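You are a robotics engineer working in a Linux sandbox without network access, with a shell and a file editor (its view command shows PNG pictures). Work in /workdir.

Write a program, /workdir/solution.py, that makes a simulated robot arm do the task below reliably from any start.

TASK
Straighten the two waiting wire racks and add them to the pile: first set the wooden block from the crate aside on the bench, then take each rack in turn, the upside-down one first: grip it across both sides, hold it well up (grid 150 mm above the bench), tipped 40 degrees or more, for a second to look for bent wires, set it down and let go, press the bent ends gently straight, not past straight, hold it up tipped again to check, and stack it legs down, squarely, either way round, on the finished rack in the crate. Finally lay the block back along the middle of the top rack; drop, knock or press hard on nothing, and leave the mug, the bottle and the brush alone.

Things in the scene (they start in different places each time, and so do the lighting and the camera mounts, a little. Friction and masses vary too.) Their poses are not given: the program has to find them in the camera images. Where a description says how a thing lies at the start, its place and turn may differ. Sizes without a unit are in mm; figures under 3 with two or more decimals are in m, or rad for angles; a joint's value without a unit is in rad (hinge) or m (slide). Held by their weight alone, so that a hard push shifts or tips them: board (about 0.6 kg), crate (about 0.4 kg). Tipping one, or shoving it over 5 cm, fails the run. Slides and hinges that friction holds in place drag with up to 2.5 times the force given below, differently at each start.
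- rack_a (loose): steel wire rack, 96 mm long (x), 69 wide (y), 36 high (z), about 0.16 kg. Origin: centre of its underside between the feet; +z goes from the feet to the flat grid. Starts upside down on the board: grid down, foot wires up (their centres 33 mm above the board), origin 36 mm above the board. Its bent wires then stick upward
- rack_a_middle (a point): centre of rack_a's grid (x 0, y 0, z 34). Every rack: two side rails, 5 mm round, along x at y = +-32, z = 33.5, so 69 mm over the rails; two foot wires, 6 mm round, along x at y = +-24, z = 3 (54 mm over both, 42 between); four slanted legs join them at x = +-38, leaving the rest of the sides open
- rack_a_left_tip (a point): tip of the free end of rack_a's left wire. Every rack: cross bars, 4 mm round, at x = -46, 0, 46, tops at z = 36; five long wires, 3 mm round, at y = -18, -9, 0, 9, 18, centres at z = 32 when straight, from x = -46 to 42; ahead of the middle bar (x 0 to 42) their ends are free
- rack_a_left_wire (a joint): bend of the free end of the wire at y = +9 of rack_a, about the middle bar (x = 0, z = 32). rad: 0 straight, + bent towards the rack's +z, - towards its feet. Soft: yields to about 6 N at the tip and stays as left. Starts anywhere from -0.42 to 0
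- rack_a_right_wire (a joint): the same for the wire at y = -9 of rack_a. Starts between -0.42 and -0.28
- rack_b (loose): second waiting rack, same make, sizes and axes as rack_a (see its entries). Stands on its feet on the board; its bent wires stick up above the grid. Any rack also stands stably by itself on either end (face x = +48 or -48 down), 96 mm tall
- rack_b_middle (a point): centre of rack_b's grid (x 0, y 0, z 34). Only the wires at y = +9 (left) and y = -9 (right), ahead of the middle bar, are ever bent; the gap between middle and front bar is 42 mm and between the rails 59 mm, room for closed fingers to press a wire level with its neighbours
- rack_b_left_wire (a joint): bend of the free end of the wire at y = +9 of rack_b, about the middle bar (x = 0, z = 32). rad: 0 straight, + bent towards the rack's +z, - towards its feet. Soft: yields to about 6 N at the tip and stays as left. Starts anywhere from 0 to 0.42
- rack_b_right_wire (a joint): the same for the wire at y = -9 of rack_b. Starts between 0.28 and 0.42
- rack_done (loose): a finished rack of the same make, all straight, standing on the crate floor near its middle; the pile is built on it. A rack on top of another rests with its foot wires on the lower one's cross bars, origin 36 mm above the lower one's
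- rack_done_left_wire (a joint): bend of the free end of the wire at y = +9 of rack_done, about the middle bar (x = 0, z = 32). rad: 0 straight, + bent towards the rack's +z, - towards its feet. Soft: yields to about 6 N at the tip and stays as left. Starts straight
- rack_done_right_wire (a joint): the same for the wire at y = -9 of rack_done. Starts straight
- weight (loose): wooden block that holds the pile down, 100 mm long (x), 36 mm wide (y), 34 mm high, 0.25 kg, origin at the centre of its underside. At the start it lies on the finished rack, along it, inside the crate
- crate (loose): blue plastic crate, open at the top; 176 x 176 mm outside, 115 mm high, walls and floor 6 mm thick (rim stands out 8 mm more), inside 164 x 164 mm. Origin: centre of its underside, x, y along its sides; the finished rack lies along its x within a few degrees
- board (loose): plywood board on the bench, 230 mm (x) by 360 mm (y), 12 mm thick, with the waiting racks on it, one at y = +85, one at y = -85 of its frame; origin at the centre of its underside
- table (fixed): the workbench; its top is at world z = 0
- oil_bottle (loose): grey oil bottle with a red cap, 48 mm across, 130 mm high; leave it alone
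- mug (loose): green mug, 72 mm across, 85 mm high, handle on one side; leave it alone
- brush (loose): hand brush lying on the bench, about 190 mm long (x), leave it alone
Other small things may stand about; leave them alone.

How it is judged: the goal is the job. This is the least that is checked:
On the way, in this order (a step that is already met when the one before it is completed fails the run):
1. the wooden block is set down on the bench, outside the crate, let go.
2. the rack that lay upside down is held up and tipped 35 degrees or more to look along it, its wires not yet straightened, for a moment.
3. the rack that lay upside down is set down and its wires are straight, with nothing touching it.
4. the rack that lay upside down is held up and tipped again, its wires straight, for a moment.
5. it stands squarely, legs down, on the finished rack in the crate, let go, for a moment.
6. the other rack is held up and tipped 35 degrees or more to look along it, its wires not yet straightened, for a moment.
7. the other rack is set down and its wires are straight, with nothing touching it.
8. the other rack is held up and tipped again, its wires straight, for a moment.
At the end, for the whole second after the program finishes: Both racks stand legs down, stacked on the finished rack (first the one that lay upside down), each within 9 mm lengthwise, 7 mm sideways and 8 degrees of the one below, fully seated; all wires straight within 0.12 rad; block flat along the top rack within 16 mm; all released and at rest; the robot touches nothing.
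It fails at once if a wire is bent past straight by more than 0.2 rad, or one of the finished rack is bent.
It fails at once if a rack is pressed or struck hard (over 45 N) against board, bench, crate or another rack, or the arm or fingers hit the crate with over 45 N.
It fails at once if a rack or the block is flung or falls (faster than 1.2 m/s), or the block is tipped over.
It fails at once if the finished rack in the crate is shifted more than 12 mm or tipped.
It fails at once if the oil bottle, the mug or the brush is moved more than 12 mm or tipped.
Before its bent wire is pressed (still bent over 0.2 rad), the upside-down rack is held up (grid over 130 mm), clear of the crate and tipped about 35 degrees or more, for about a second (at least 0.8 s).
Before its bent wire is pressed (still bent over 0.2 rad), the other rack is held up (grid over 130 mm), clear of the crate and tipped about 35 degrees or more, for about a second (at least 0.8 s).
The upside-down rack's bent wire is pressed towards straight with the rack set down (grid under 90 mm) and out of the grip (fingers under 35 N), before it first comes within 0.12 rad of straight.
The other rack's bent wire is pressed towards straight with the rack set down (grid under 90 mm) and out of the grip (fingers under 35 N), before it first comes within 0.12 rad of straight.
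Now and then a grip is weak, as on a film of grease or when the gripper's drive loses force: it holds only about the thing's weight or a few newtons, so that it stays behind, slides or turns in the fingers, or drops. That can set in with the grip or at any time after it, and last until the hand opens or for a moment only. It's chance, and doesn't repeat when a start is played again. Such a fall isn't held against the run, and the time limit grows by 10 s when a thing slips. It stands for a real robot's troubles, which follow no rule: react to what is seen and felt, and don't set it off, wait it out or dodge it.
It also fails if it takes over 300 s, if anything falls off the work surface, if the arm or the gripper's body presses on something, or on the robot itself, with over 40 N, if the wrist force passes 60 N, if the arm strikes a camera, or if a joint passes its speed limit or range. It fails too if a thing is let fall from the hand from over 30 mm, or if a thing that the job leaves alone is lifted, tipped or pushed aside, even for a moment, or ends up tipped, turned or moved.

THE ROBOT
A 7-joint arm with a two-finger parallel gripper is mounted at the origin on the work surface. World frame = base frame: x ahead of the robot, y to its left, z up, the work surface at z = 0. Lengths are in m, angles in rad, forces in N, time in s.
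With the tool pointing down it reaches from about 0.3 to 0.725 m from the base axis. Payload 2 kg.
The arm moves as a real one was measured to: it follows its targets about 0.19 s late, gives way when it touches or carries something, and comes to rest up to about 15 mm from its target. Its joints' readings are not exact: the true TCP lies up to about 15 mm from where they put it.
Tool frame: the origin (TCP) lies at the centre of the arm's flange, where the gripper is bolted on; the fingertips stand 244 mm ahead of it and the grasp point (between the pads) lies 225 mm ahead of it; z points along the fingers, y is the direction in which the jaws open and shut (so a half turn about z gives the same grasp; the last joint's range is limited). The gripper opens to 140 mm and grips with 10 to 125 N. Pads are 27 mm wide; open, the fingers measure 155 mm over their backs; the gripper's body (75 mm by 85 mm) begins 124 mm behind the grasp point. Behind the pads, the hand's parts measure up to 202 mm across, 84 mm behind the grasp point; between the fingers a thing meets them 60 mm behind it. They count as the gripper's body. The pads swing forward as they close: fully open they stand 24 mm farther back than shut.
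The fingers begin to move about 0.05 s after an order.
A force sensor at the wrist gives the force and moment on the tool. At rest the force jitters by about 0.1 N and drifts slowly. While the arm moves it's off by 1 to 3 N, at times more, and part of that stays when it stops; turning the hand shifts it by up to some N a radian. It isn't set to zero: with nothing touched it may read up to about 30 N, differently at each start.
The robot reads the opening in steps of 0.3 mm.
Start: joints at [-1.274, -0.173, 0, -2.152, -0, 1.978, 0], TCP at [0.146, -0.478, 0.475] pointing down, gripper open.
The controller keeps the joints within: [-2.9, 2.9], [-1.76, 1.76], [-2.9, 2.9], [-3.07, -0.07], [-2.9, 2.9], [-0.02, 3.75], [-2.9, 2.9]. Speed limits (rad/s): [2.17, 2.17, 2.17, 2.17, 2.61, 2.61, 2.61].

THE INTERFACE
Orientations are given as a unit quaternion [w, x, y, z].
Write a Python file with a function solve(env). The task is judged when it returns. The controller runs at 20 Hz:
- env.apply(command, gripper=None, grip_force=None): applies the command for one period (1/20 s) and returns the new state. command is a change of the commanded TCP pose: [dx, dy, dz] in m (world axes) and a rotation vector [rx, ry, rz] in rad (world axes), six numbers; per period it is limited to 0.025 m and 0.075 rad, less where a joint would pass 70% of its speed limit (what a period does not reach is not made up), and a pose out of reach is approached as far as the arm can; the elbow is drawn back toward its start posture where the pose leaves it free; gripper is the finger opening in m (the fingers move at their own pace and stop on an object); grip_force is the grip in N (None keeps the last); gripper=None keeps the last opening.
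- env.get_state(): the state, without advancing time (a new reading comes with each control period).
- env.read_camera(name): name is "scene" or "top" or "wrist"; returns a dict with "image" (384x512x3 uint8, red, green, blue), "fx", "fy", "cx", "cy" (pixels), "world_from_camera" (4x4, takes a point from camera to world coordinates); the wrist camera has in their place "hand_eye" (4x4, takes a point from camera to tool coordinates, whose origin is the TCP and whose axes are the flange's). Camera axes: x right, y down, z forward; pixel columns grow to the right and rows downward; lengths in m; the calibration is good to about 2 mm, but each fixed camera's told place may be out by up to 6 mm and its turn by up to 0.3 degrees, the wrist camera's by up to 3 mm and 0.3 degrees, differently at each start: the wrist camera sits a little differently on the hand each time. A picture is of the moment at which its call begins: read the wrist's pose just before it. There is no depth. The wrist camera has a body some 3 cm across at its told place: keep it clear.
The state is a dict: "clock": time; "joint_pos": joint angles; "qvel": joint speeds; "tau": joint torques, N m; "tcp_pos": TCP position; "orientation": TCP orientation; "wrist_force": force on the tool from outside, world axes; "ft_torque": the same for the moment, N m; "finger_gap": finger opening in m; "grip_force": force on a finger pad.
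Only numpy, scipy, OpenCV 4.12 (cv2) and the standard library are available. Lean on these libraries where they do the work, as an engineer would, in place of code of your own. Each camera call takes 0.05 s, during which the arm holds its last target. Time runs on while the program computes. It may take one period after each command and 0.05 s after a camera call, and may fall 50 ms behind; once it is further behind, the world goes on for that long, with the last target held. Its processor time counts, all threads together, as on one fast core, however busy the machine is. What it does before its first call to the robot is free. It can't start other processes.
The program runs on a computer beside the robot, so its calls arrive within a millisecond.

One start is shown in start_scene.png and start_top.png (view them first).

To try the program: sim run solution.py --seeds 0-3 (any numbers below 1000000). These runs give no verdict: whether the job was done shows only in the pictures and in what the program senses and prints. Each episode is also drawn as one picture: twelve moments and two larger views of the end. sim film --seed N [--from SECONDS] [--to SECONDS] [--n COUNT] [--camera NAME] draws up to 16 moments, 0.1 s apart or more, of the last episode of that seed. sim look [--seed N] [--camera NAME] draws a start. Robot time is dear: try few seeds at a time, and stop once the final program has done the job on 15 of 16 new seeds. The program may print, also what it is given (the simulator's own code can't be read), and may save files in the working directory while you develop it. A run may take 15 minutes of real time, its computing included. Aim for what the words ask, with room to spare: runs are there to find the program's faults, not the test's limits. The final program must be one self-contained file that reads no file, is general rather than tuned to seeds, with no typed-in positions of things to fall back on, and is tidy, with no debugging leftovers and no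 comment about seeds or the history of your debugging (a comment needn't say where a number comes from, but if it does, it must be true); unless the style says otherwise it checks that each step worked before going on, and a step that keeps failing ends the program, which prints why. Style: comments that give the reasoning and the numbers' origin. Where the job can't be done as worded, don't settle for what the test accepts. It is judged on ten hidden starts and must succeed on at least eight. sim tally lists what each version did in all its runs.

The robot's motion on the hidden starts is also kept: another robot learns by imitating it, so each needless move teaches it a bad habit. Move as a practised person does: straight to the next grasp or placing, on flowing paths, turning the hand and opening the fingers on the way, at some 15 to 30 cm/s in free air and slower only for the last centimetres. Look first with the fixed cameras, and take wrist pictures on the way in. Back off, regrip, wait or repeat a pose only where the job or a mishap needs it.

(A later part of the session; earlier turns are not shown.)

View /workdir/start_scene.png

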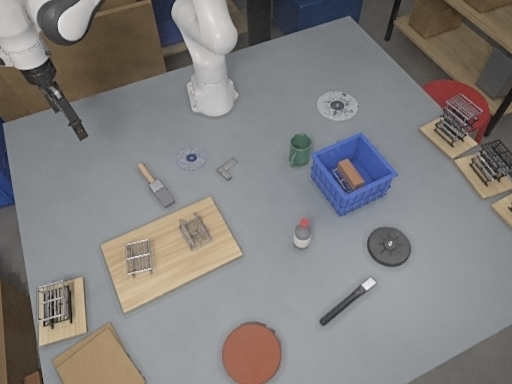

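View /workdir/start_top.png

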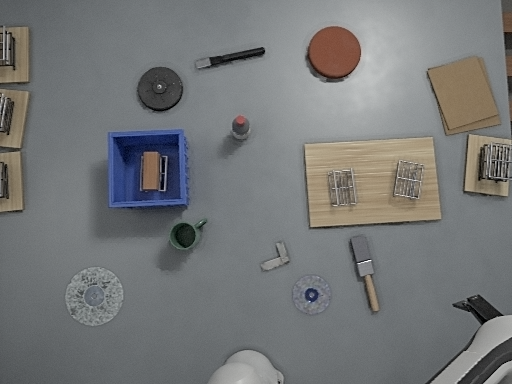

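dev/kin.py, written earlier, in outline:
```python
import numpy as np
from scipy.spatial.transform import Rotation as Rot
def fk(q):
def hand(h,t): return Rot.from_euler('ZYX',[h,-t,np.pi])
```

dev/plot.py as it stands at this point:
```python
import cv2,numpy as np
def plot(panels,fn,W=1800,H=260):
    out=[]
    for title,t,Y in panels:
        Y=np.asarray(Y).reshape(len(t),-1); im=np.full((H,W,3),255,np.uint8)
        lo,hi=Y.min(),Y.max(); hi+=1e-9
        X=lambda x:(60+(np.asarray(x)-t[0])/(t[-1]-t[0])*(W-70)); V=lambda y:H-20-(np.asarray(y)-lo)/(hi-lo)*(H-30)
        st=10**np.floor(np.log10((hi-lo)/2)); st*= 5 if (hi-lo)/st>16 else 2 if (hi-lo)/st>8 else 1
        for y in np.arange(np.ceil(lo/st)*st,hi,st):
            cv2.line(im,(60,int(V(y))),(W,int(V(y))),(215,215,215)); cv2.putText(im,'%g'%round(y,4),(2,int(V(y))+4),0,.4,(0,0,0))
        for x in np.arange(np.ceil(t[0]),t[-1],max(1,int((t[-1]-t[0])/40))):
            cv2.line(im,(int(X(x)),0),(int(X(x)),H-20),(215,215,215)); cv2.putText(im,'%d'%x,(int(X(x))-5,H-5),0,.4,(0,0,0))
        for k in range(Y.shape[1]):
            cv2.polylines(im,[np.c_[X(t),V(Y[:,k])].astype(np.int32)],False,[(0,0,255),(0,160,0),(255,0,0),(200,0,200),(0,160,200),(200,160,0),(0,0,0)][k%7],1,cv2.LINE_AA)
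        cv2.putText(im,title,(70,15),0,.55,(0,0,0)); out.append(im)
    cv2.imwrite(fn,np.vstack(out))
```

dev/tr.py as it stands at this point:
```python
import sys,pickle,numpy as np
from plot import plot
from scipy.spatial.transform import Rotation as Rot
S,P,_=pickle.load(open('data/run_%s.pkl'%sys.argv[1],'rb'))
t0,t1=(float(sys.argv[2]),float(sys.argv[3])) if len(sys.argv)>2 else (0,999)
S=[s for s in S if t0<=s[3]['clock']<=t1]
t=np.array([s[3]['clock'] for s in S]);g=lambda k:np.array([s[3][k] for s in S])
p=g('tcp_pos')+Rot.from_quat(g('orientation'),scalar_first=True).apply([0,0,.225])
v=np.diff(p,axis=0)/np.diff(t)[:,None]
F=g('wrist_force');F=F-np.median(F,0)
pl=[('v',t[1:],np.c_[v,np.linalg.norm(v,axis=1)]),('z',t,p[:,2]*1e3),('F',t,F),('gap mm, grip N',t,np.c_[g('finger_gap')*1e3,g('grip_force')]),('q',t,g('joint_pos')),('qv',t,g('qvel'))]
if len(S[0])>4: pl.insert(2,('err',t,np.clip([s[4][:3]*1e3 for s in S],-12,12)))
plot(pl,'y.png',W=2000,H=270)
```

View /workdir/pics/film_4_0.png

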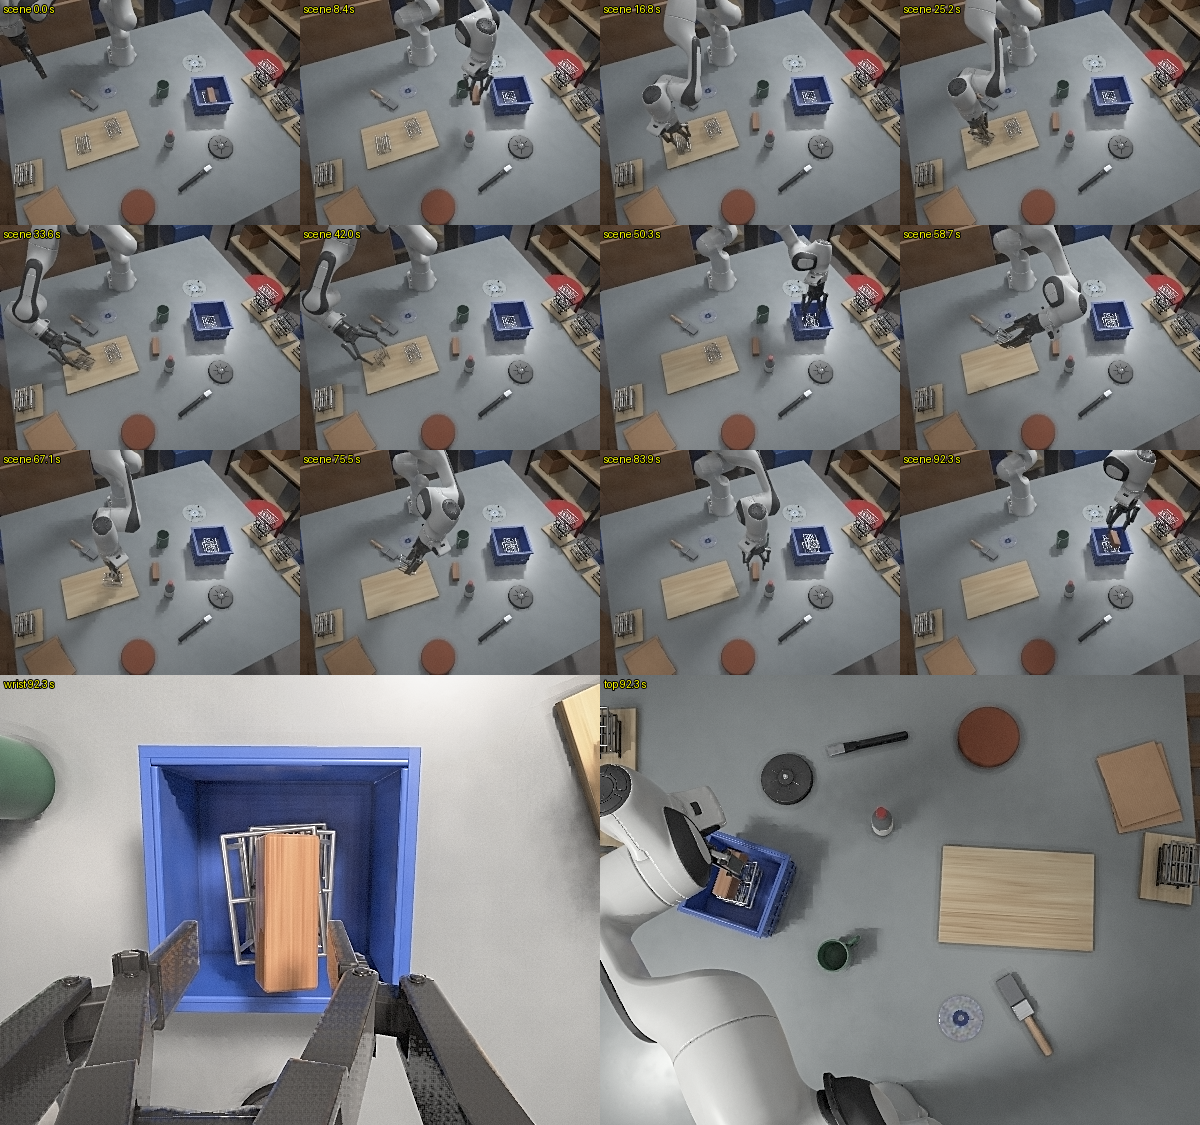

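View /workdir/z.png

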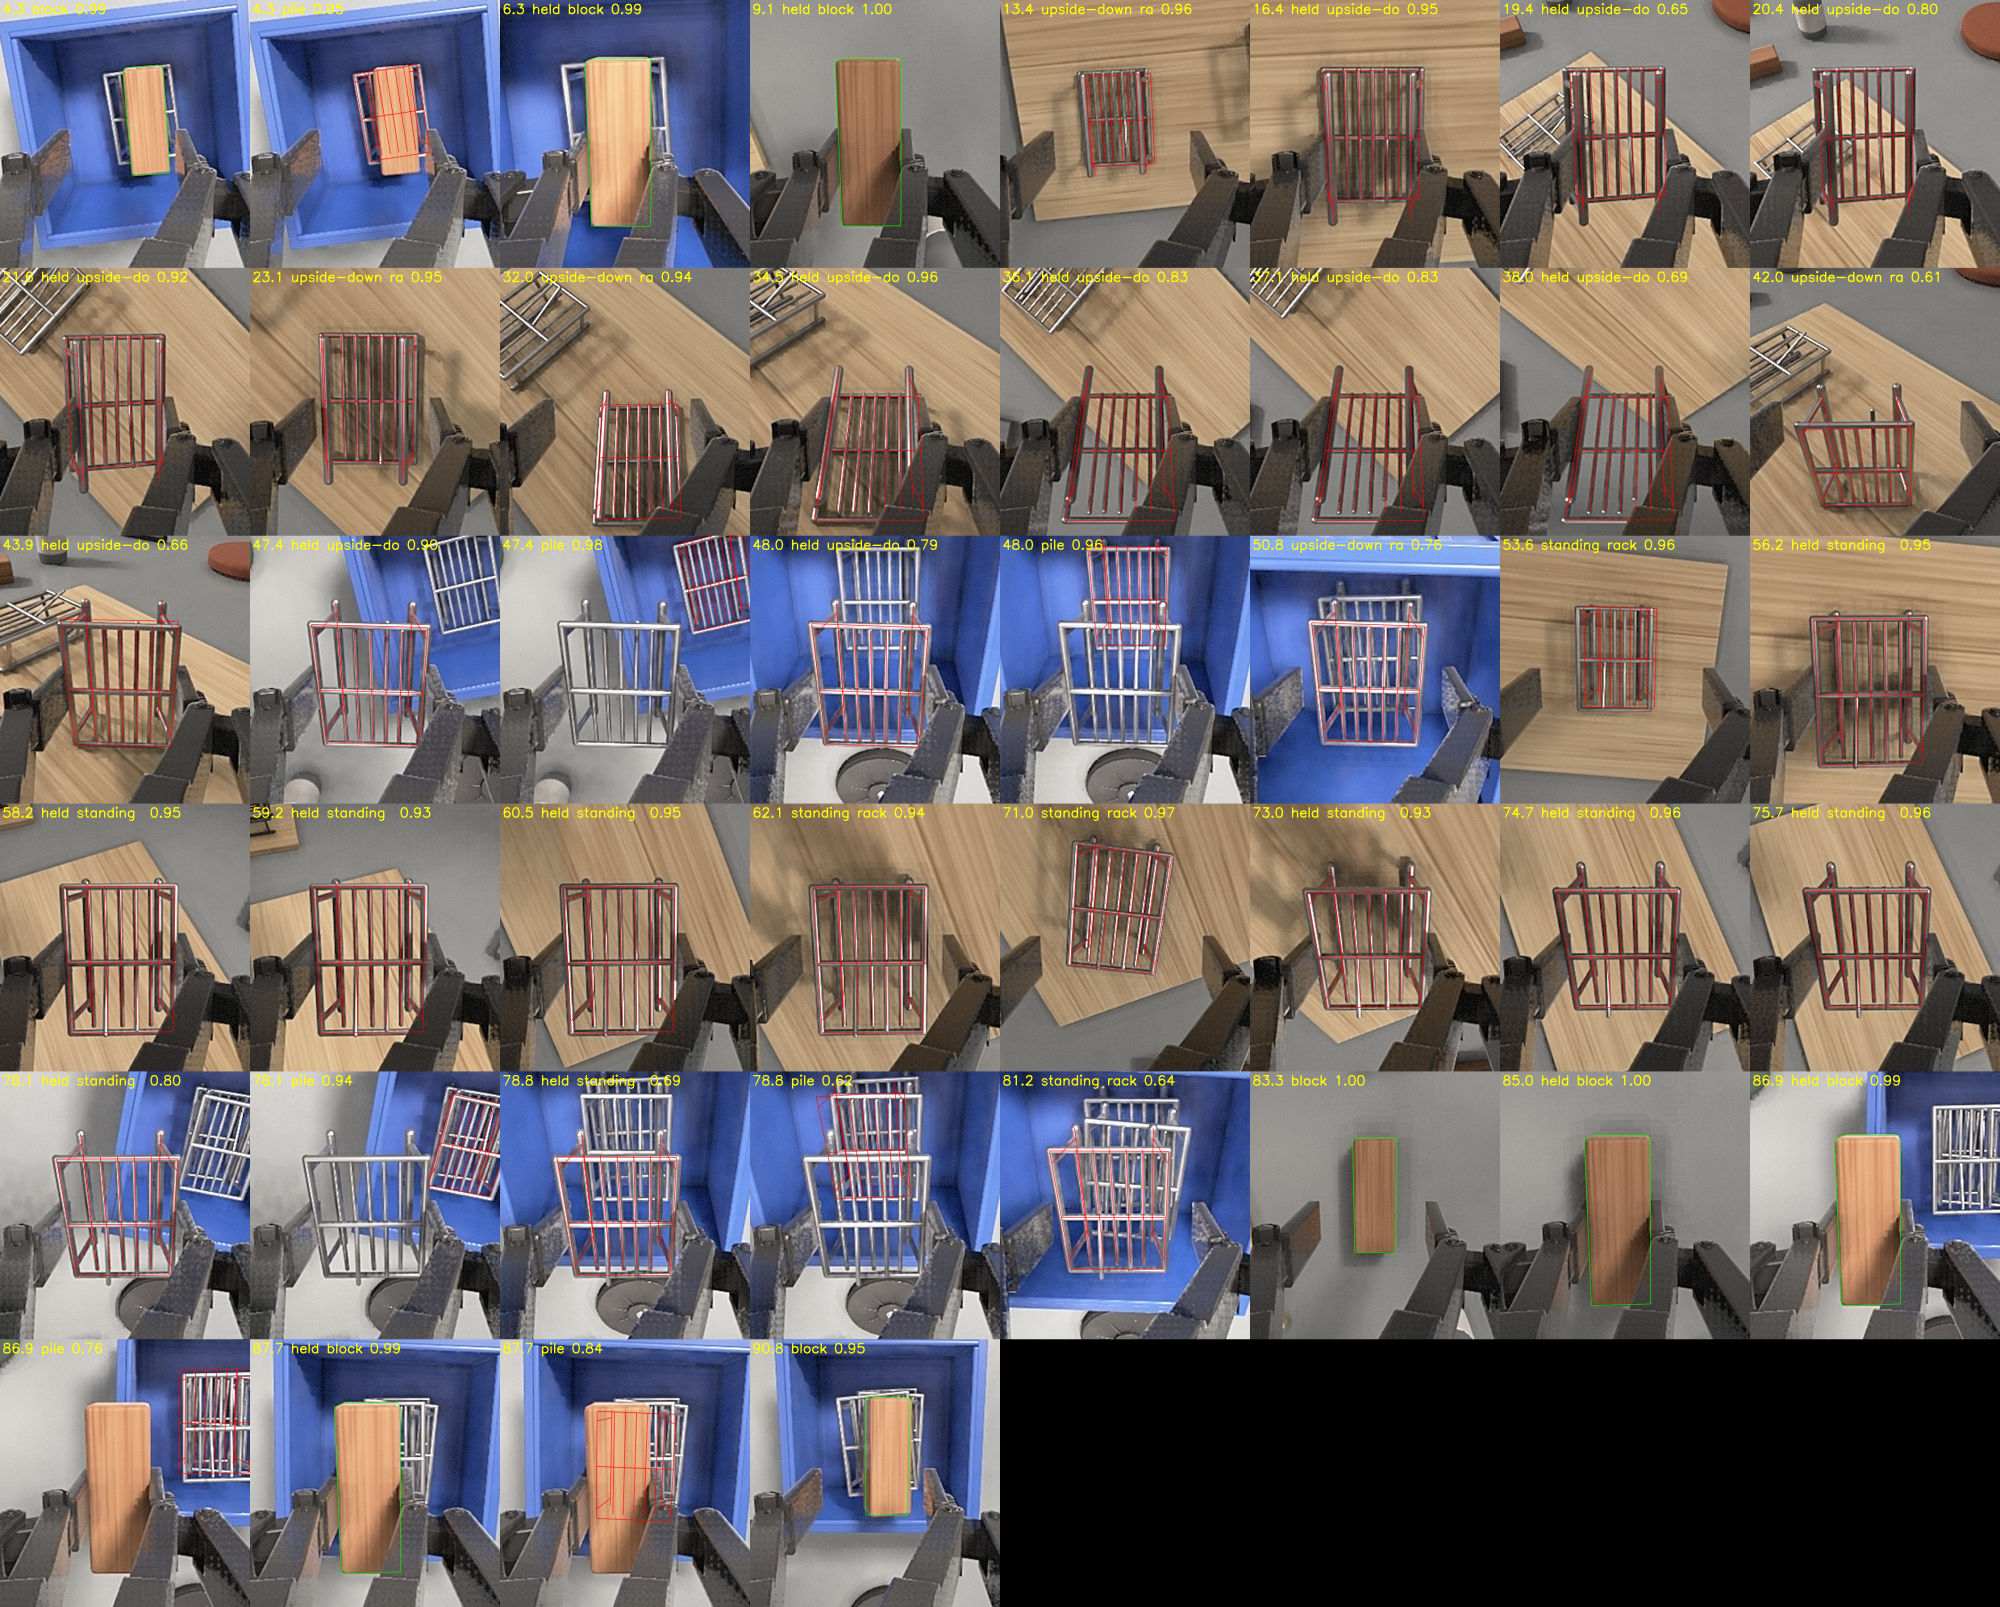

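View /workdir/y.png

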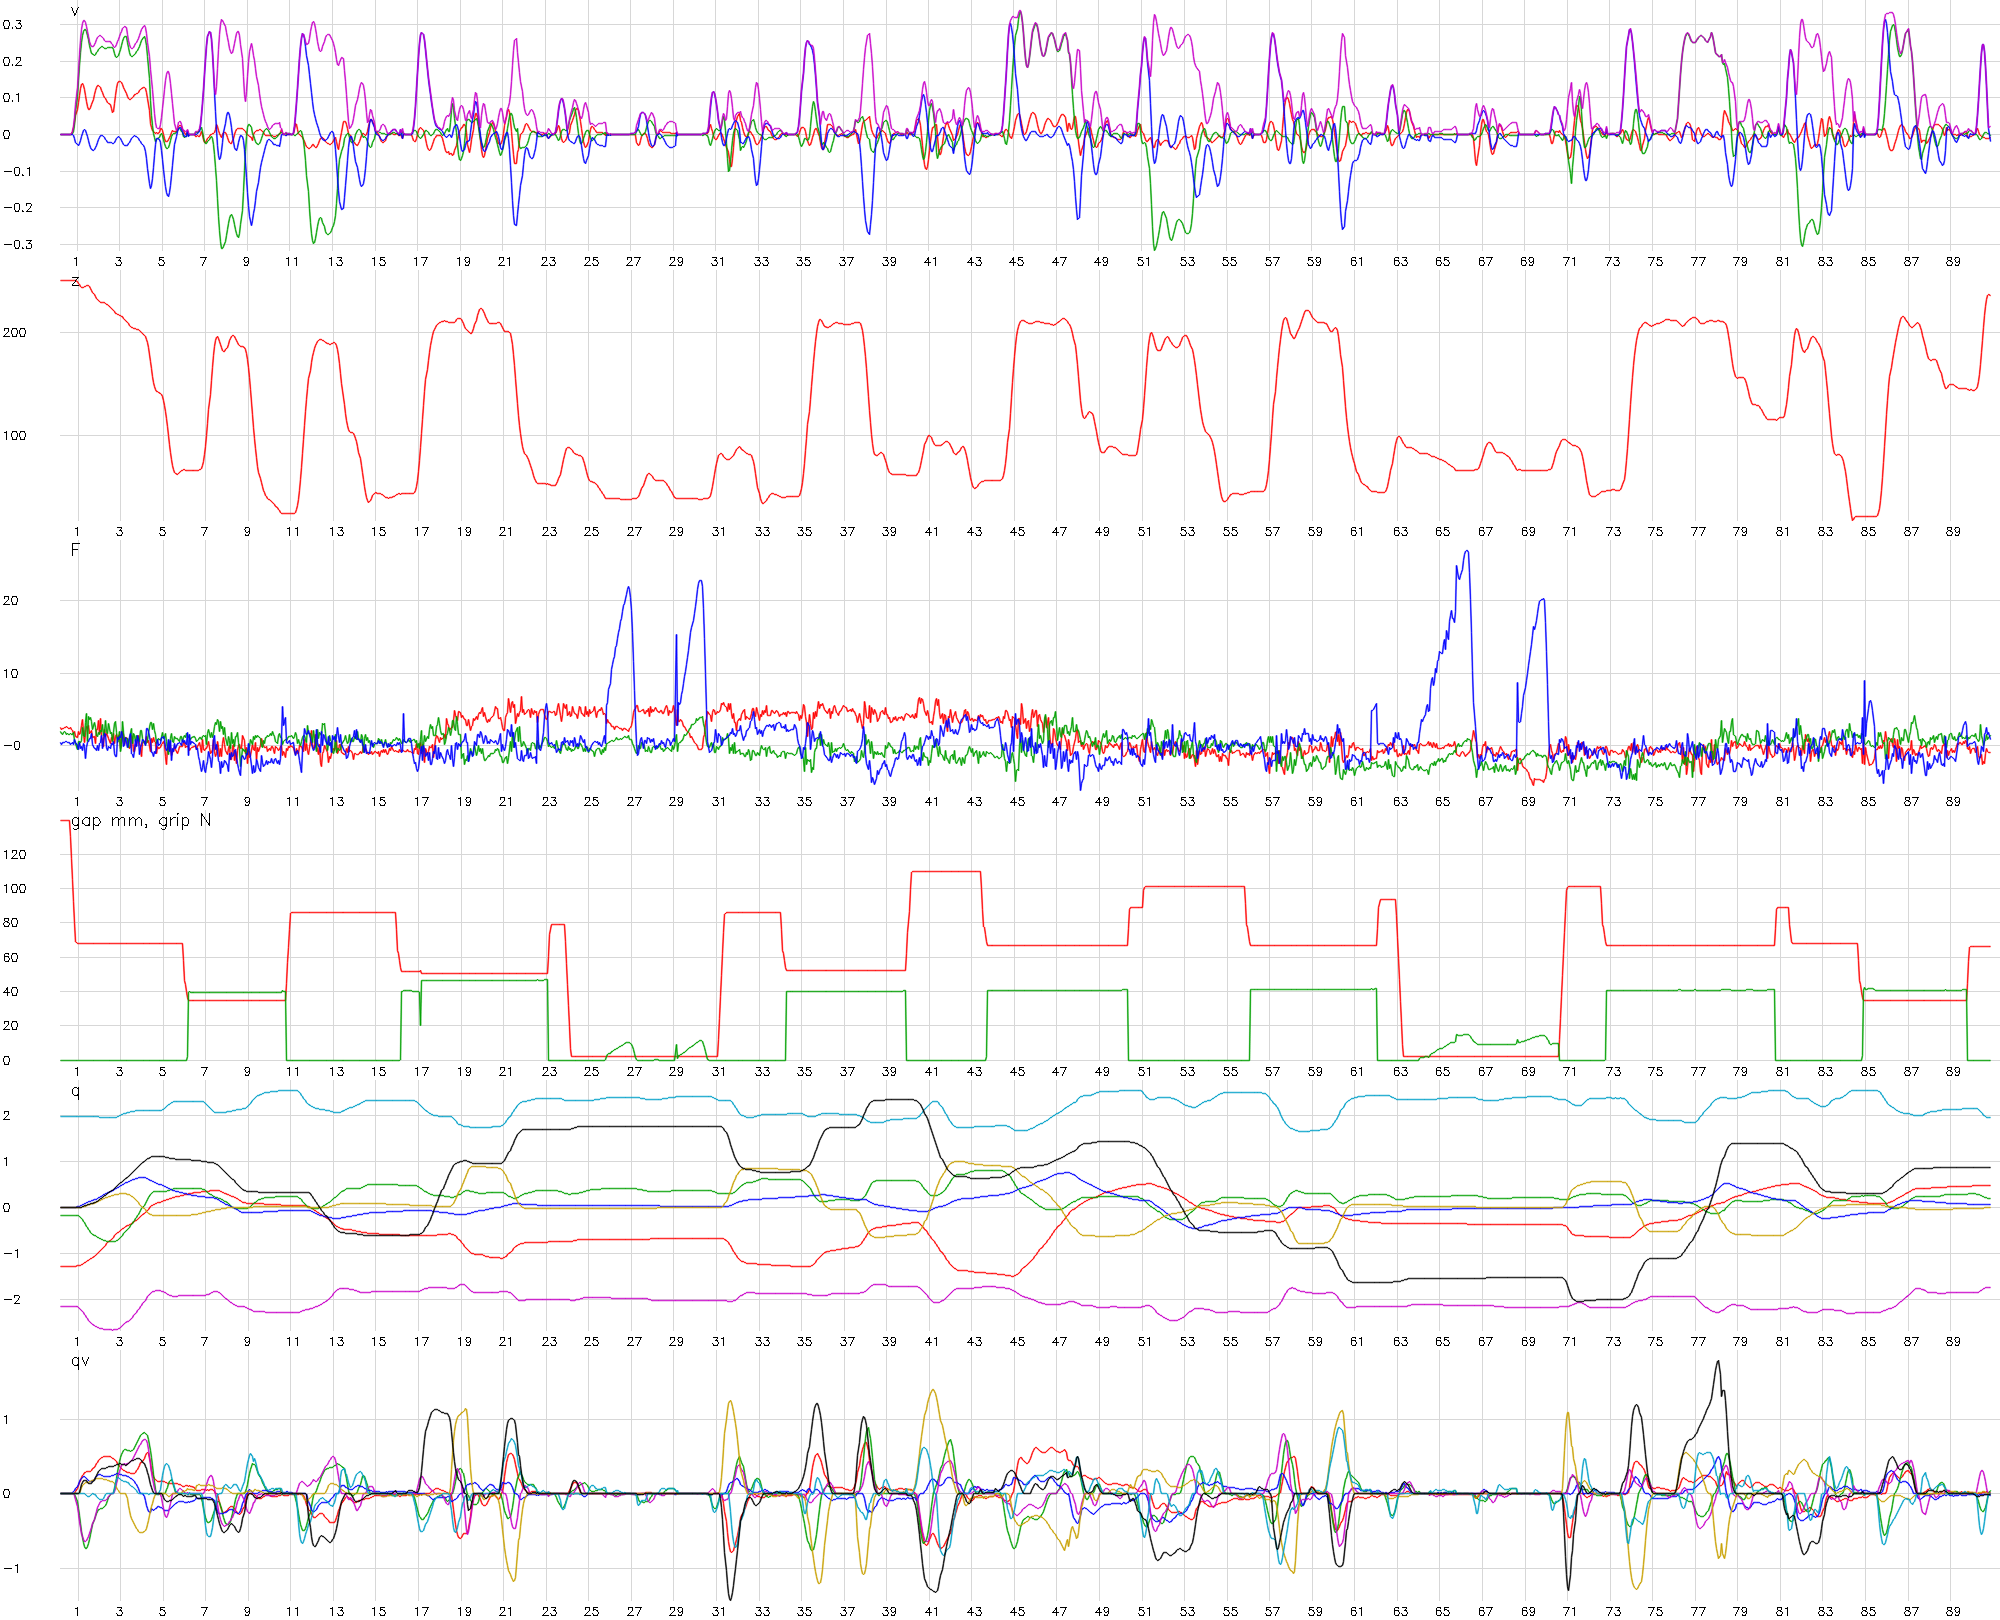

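```bash
cd /workdir; cat > dev/ident.py <<'E'
import pickle,numpy as np
from kin import fk,Rot,Q0
from scipy.optimize import least_squares
np.set_printoptions(precision=3,suppress=True,linewidth=170)
m=[4.97,.647,3.23,3.59,1.226,1.667,.735+1.2]
com=np.array([(.0039,.0021,-.0476),(-.003,-.0287,.0035),(.0275,.039,-.0665),(-.053,.104,.0275),(-.012,.041,-.038),(.06,-.014,-.0105),(0,0,.03)])
I=[.01,.015,.03,.025,.025,.004,.008]
def dyn(q):
    T,J,Ts=fk(q);M=np.zeros((7,7));Z=np.array([t[:3,2] for t in Ts]);O=np.array([t[:3,3] for t in Ts])
    for i in range(7):
        c=Ts[i][:3,:3]@com[i]+O[i];Jv=np.cross(Z[:i+1],c-O[:i+1]);M[:i+1,:i+1]+=m[i]*Jv@Jv.T+I[i]*Z[:i+1]@Z[:i+1].T
    return T,J,M
if __name__=='__main__':
    S,P,_=pickle.load(open('data/run_7282.pkl','rb'))
    s0=P[0][1];S=[s for s in S if s[3]['clock']<76]
    t=np.array([s[3]['clock'] for s in S]);c=np.array([s[0] for s in S]);g=lambda k:np.array([s[3][k] for s in S])
    cp=s0['tcp_pos']+np.cumsum(c[:,:3],0);R=Rot.from_quat(s0['orientation'],scalar_first=True);cR=[]
    for r in c[:,3:]: R=Rot.from_rotvec(r)*R;cR.append(R)
    cR=Rot.concatenate(cR);q=g('joint_pos');qv=g('qvel');qa=np.gradient(qv,t,axis=0)
    D=[dyn(x) for x in q];J=np.array([d[1] for d in D]);M=np.array([d[2] for d in D])
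    mR=Rot.from_quat(g('orientation'),scalar_first=True)
    e=np.c_[cp-g('tcp_pos'),(cR*mR.inv()).as_rotvec()]
    F=g('wrist_force');free=(abs(F[:,2]-np.median(F[:,2]))<4)
    ok=free&((abs(qv)>.015).sum(1)>=6);ok[:3]=False;print(ok.sum())
    def mats(x):
        Kx=np.diag([x[0]]*3+[x[1]]*3);Dx=np.diag([x[2]]*3+[x[3]]*3)
        return J.transpose(0,2,1)@Kx@J+np.diag(x[4:11]),J.transpose(0,2,1)@Dx@J+np.diag(x[11:18])
    x0=np.r_[400,15,37,2,40,30,50,25,35,25,10,4,6,5,5,3,2,1,1,1,1,1,.5,.5,.3,.1,.1,1]
    def res(y,full=False):
        x=x0*np.exp(y[:-2]);K,Dm=mats(x)
        tau=np.einsum('nij,nj->ni',Dm,qv)+x[18:25]*np.tanh(qv/.01)+np.einsum('nij,nj->ni',x[27]*M+np.diag([x[25]]*4+[x[26]]*3),qa)
        pred=np.einsum('nij,nj->ni',J,np.linalg.solve(K,tau[...,None])[...,0])
        r=(e-y[-2]*c-y[-1]*np.roll(c,1,0)-pred)*[1e3,1e3,1e3,300,300,300]
        return r if full else np.r_[r[ok].ravel(),y[:-2]*4]
    f=least_squares(res,np.zeros(len(x0)+2),loss='soft_l1');x=x0*np.exp(f.x[:-2])
    print('Kx',x[:2],'Dx',x[2:4],'\nKq',x[4:11],'\nDq',x[11:18],'\nf',x[18:25],'arm',x[25:],'delay',f.x[-2:]);print(res(f.x,True)[ok].std(0),(e[ok]*1e3).std(0))
    np.save('dev/model.npy',np.r_[x,f.x[-2:]])
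    # null-space rate
    n=np.array([np.linalg.svd(j)[2][-1] for j in J]);a=(n*(Q0-q)).sum(1);b=(n*qv).sum(1);print('null',np.polyfit(a[abs(a)>.05],b[abs(a)>.05],1))
    S,P,_=pickle.load(open('data/run_7282.pkl','rb'))
E
python3 dev/ident.py
```

```text
555
Kx [459.046  13.695] Dx [29.808  1.28 ] 
Kq [ 4.256 67.617 83.391 30.525 40.898 27.338  7.726] 
Dq [ 1.826 13.987  4.232  5.32   3.567  1.182  0.73 ] 
f [0.425 1.017 1.784 1.113 1.056 0.91  0.291] arm [0.154 0.002 0.66 ] delay [0.847 1.037]
[1.451 1.472 3.143 2.042 1.85  1.21 ] [19.378 35.082 26.54  87.977 80.303 68.933]
null [0.015 0.018]
```

```bash
cd /workdir; cat > dev/ident2.py <<'E'
from ident import *
def ik(q,p,R,k,it=2):
    for i in range(it):
        T,J,_=fk(q);e=np.r_[p-T[:3,3],Rot.from_matrix(R@T[:3,:3].T).as_rotvec()];Ji=J.T@np.linalg.inv(J@J.T+1e-6*np.eye(6))
        q=q+Ji@e+(i==0)*k*(np.eye(7)-Ji@J)@(Q0-q)
    return q
x0=np.r_[450,14,33,1.5,40,45,55,28,37,26,8,4,8,5,5,3.3,1.5,.8,.8,1,1.3,1.1,1,.9,.3,.15,.02,.8,.07]
H=.0125
def advance(X,q,v,qds,J,M):
    # X: (P,n) parameter sets; qds: targets for the 4 substeps (P,7)
    Jt,Jr=J[:3].T@J[:3],J[3:].T@J[3:];E=np.eye(7);a=lambda i:X[:,i,None,None]
    K=a(0)*Jt+a(1)*Jr+X[:,4:11,None]*E;D=a(2)*Jt+a(3)*Jr+X[:,11:18,None]*E
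    Mm=a(27)*M+a(25)*np.diag([1,1,1,1,0,0,0])+a(26)*np.diag([0,0,0,0,1,1,1]);f=X[:,18:25]
    A=Mm/H+D+K*H*.5
    for qd in qds:
        b=np.einsum('pij,pj->pi',Mm,v)/H+np.einsum('pij,pj->pi',K,qd-q);w=v.copy()
        for it in range(5):
            for i in range(7):
                r=b[:,i]-(A[:,i]*w).sum(1)+A[:,i,i]*w[:,i];w[:,i]=np.sign(r)*np.maximum(abs(r)-f[:,i],0)/A[:,i,i]
        q=q+H*(v+w)/2;v=w
    return q,v
if __name__=='__main__':
    S,P,_=pickle.load(open('data/run_7282.pkl','rb'))
    s0=P[0][1];S=[s for s in S if s[3]['clock']<62]
    t=np.array([s[3]['clock'] for s in S]);c=np.array([s[0] for s in S]);g=lambda k:np.array([s[3][k] for s in S])
    cp=s0['tcp_pos']+np.cumsum(c[:,:3],0);R=Rot.from_quat(s0['orientation'],scalar_first=True);cR=[]
    for r in c[:,3:]: R=Rot.from_rotvec(r)*R;cR.append(R.as_matrix())
    q=g('joint_pos');qv=g('qvel');best=None
    for k in (.005,.01,.02,.03,.05,.1):
        x=s0['joint_pos'];Q=[]
        for p,R in zip(cp,cR): x=ik(x,p,R,k);Q.append(x)
        Q=np.array(Q);r=(Q[:-3]-q[3:]).std(0);print(k,r)
        if best is None or r.sum()<best[0]:best=(r.sum(),Q,k)
    Q=best[1];np.save('dev/nullk.npy',best[2])
    D=[dyn(x) for x in q];Jp=[np.r_[d[1][:3]+np.cross(d[1][3:].T,.225*d[0][:3,2]).T,d[1][3:]*.2] for d in D]
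    F=g('wrist_force');touch=np.convolve((F[:,2]-np.median(F[:,2]))>5,np.ones(9),'same')>0
    def sim(X):
        n=len(X);qq=np.tile(q[0],(n,1));v=np.zeros((n,7));out=[]
        for i in range(1,len(t)):
            steps=int(round((t[i]-t[i-1])/.05))
            for s in range(steps):
                tt=t[i]-.05*(steps-s);lo=max(i-6,0)
                qds=[]
                for j in range(4):
                    u=tt+H*(j+.5)-X[:,28];wt=np.clip((u[:,None]-(t[lo:i+1]-.05))/.05+.5,0,1)
                    qds.append(Q[max(lo-1,0)]+wt@np.diff(Q[np.maximum(np.arange(lo-1,i+1),0)],axis=0))
                qq,v=advance(X,qq,v,qds,D[i][1],D[i][2])
            if touch[i]: qq[:]=q[i];v[:]=qv[i]
            out.append((qq-q[i])@Jp[i].T*1e3)
        return np.array(out).transpose(1,0,2).reshape(n,-1)
    y=np.zeros(len(x0))
    for it in range(9):
        r=sim(x0*np.exp(y+np.r_[np.zeros((1,len(y))),np.eye(len(y))*.03]));Jc=(r[1:]-r[0]).T/.03;w=1/np.sqrt(1+r[0]**2)
        print(it,r[0].reshape(-1,6).std(0),flush=True);y-=np.linalg.solve(Jc.T@(Jc*w[:,None])+60*np.eye(len(y)),Jc.T@(w*r[0])+30*y)
    x=x0*np.exp(y);print('Kx',x[:2],'Dx',x[2:4],'\nKq',x[4:11],'\nDq',x[11:18],'\nf',x[18:25],'arm',x[25:]);np.save('dev/model.npy',x)
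E
time python3 dev/ident2.py
```

```text
0.005 [0.259 0.06  0.262 0.034 0.127 0.042 0.088]
0.01 [0.243 0.052 0.247 0.033 0.112 0.037 0.079]
0.02 [0.245 0.046 0.249 0.033 0.107 0.036 0.075]
0.03 [0.254 0.044 0.257 0.033 0.106 0.035 0.076]
0.05 [0.269 0.042 0.271 0.033 0.108 0.035 0.077]
0.1 [0.285 0.041 0.286 0.033 0.111 0.035 0.08 ]
0 [ 4.591  5.872 11.746  5.171  4.22   2.862]
1 [ 4.341  4.032 10.577  4.075  3.397  1.136]
2 [ 4.35   3.825 10.371  4.026  3.379  1.09 ]
3 [ 4.359  3.767 10.282  4.005  3.379  1.082]
4 [ 4.384  3.735 10.237  3.999  3.378  1.076]
5 [ 4.403  3.734 10.202  3.997  3.378  1.073]
6 [ 4.409  3.753 10.175  3.982  3.378  1.07 ]
7 [ 4.414  3.768 10.151  3.969  3.38   1.069]
8 [ 4.417  3.772 10.14   3.959  3.382  1.069]
Kx [419.8    14.455] Dx [41.971  1.991] 
Kq [57.843 54.862 23.805 35.912 33.59  29.189  9.255] 
Dq [ 9.453 12.548  3.489  6.223  4.329  2.446  1.222] 
f [0.807 1.171 0.206 1.397 0.593 0.799 0.299] arm [0.193 0.039 0.913 0.085]

real	0m34.264s
user	0m35.469s
sys	0m0.129s
```

```bash
cd /workdir; python3 - <<'E'
s=open('dev/ident2.py').read()
a=s.index("    for k in (.005");b=s.index("    D=[dyn")
s=s[:a]+"    Q=np.array([ik(q[min(i+3,len(q)-1)],cp[i],cR[i],0) for i in range(len(q))])\n"+s[b:]
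s+="""    from plot import plot
    r=sim(x[None])[0].reshape(-1,6);plot([('res',t[1:],r[:,:3]),('rot',t[1:],r[:,3:]),('q',t,q[:,[0,2]]),('qd-q',t[3:],Q[:-3]-q[3:])],'y.png')
"""
open('dev/ident2.py','w').write(s)
E
python3 dev/ident2.py
```

View /workdir/y.png

```text
0 [2.214 5.023 5.189 2.366 2.26  2.63 ]
1 [1.208 1.223 2.726 0.404 0.657 0.416]
2 [1.064 1.049 2.486 0.405 0.616 0.367]
3 [1.026 0.996 2.424 0.413 0.606 0.36 ]
4 [1.014 0.975 2.406 0.418 0.602 0.362]
5 [1.01  0.963 2.399 0.419 0.599 0.363]
6 [1.01  0.957 2.395 0.42  0.598 0.363]
7 [1.012 0.955 2.393 0.421 0.599 0.363]
8 [1.014 0.954 2.392 0.421 0.599 0.363]
Kx [354.731  12.045] Dx [33.467  1.662] 
Kq [25.352 32.507 47.982 26.513 26.397 22.65   8.157] 
Dq [5.002 7.659 6.311 5.884 3.179 1.963 1.095] 
f [0.639 1.067 0.498 0.823 0.661 0.676 0.28 ] arm [0.154 0.021 0.871 0.082]
```

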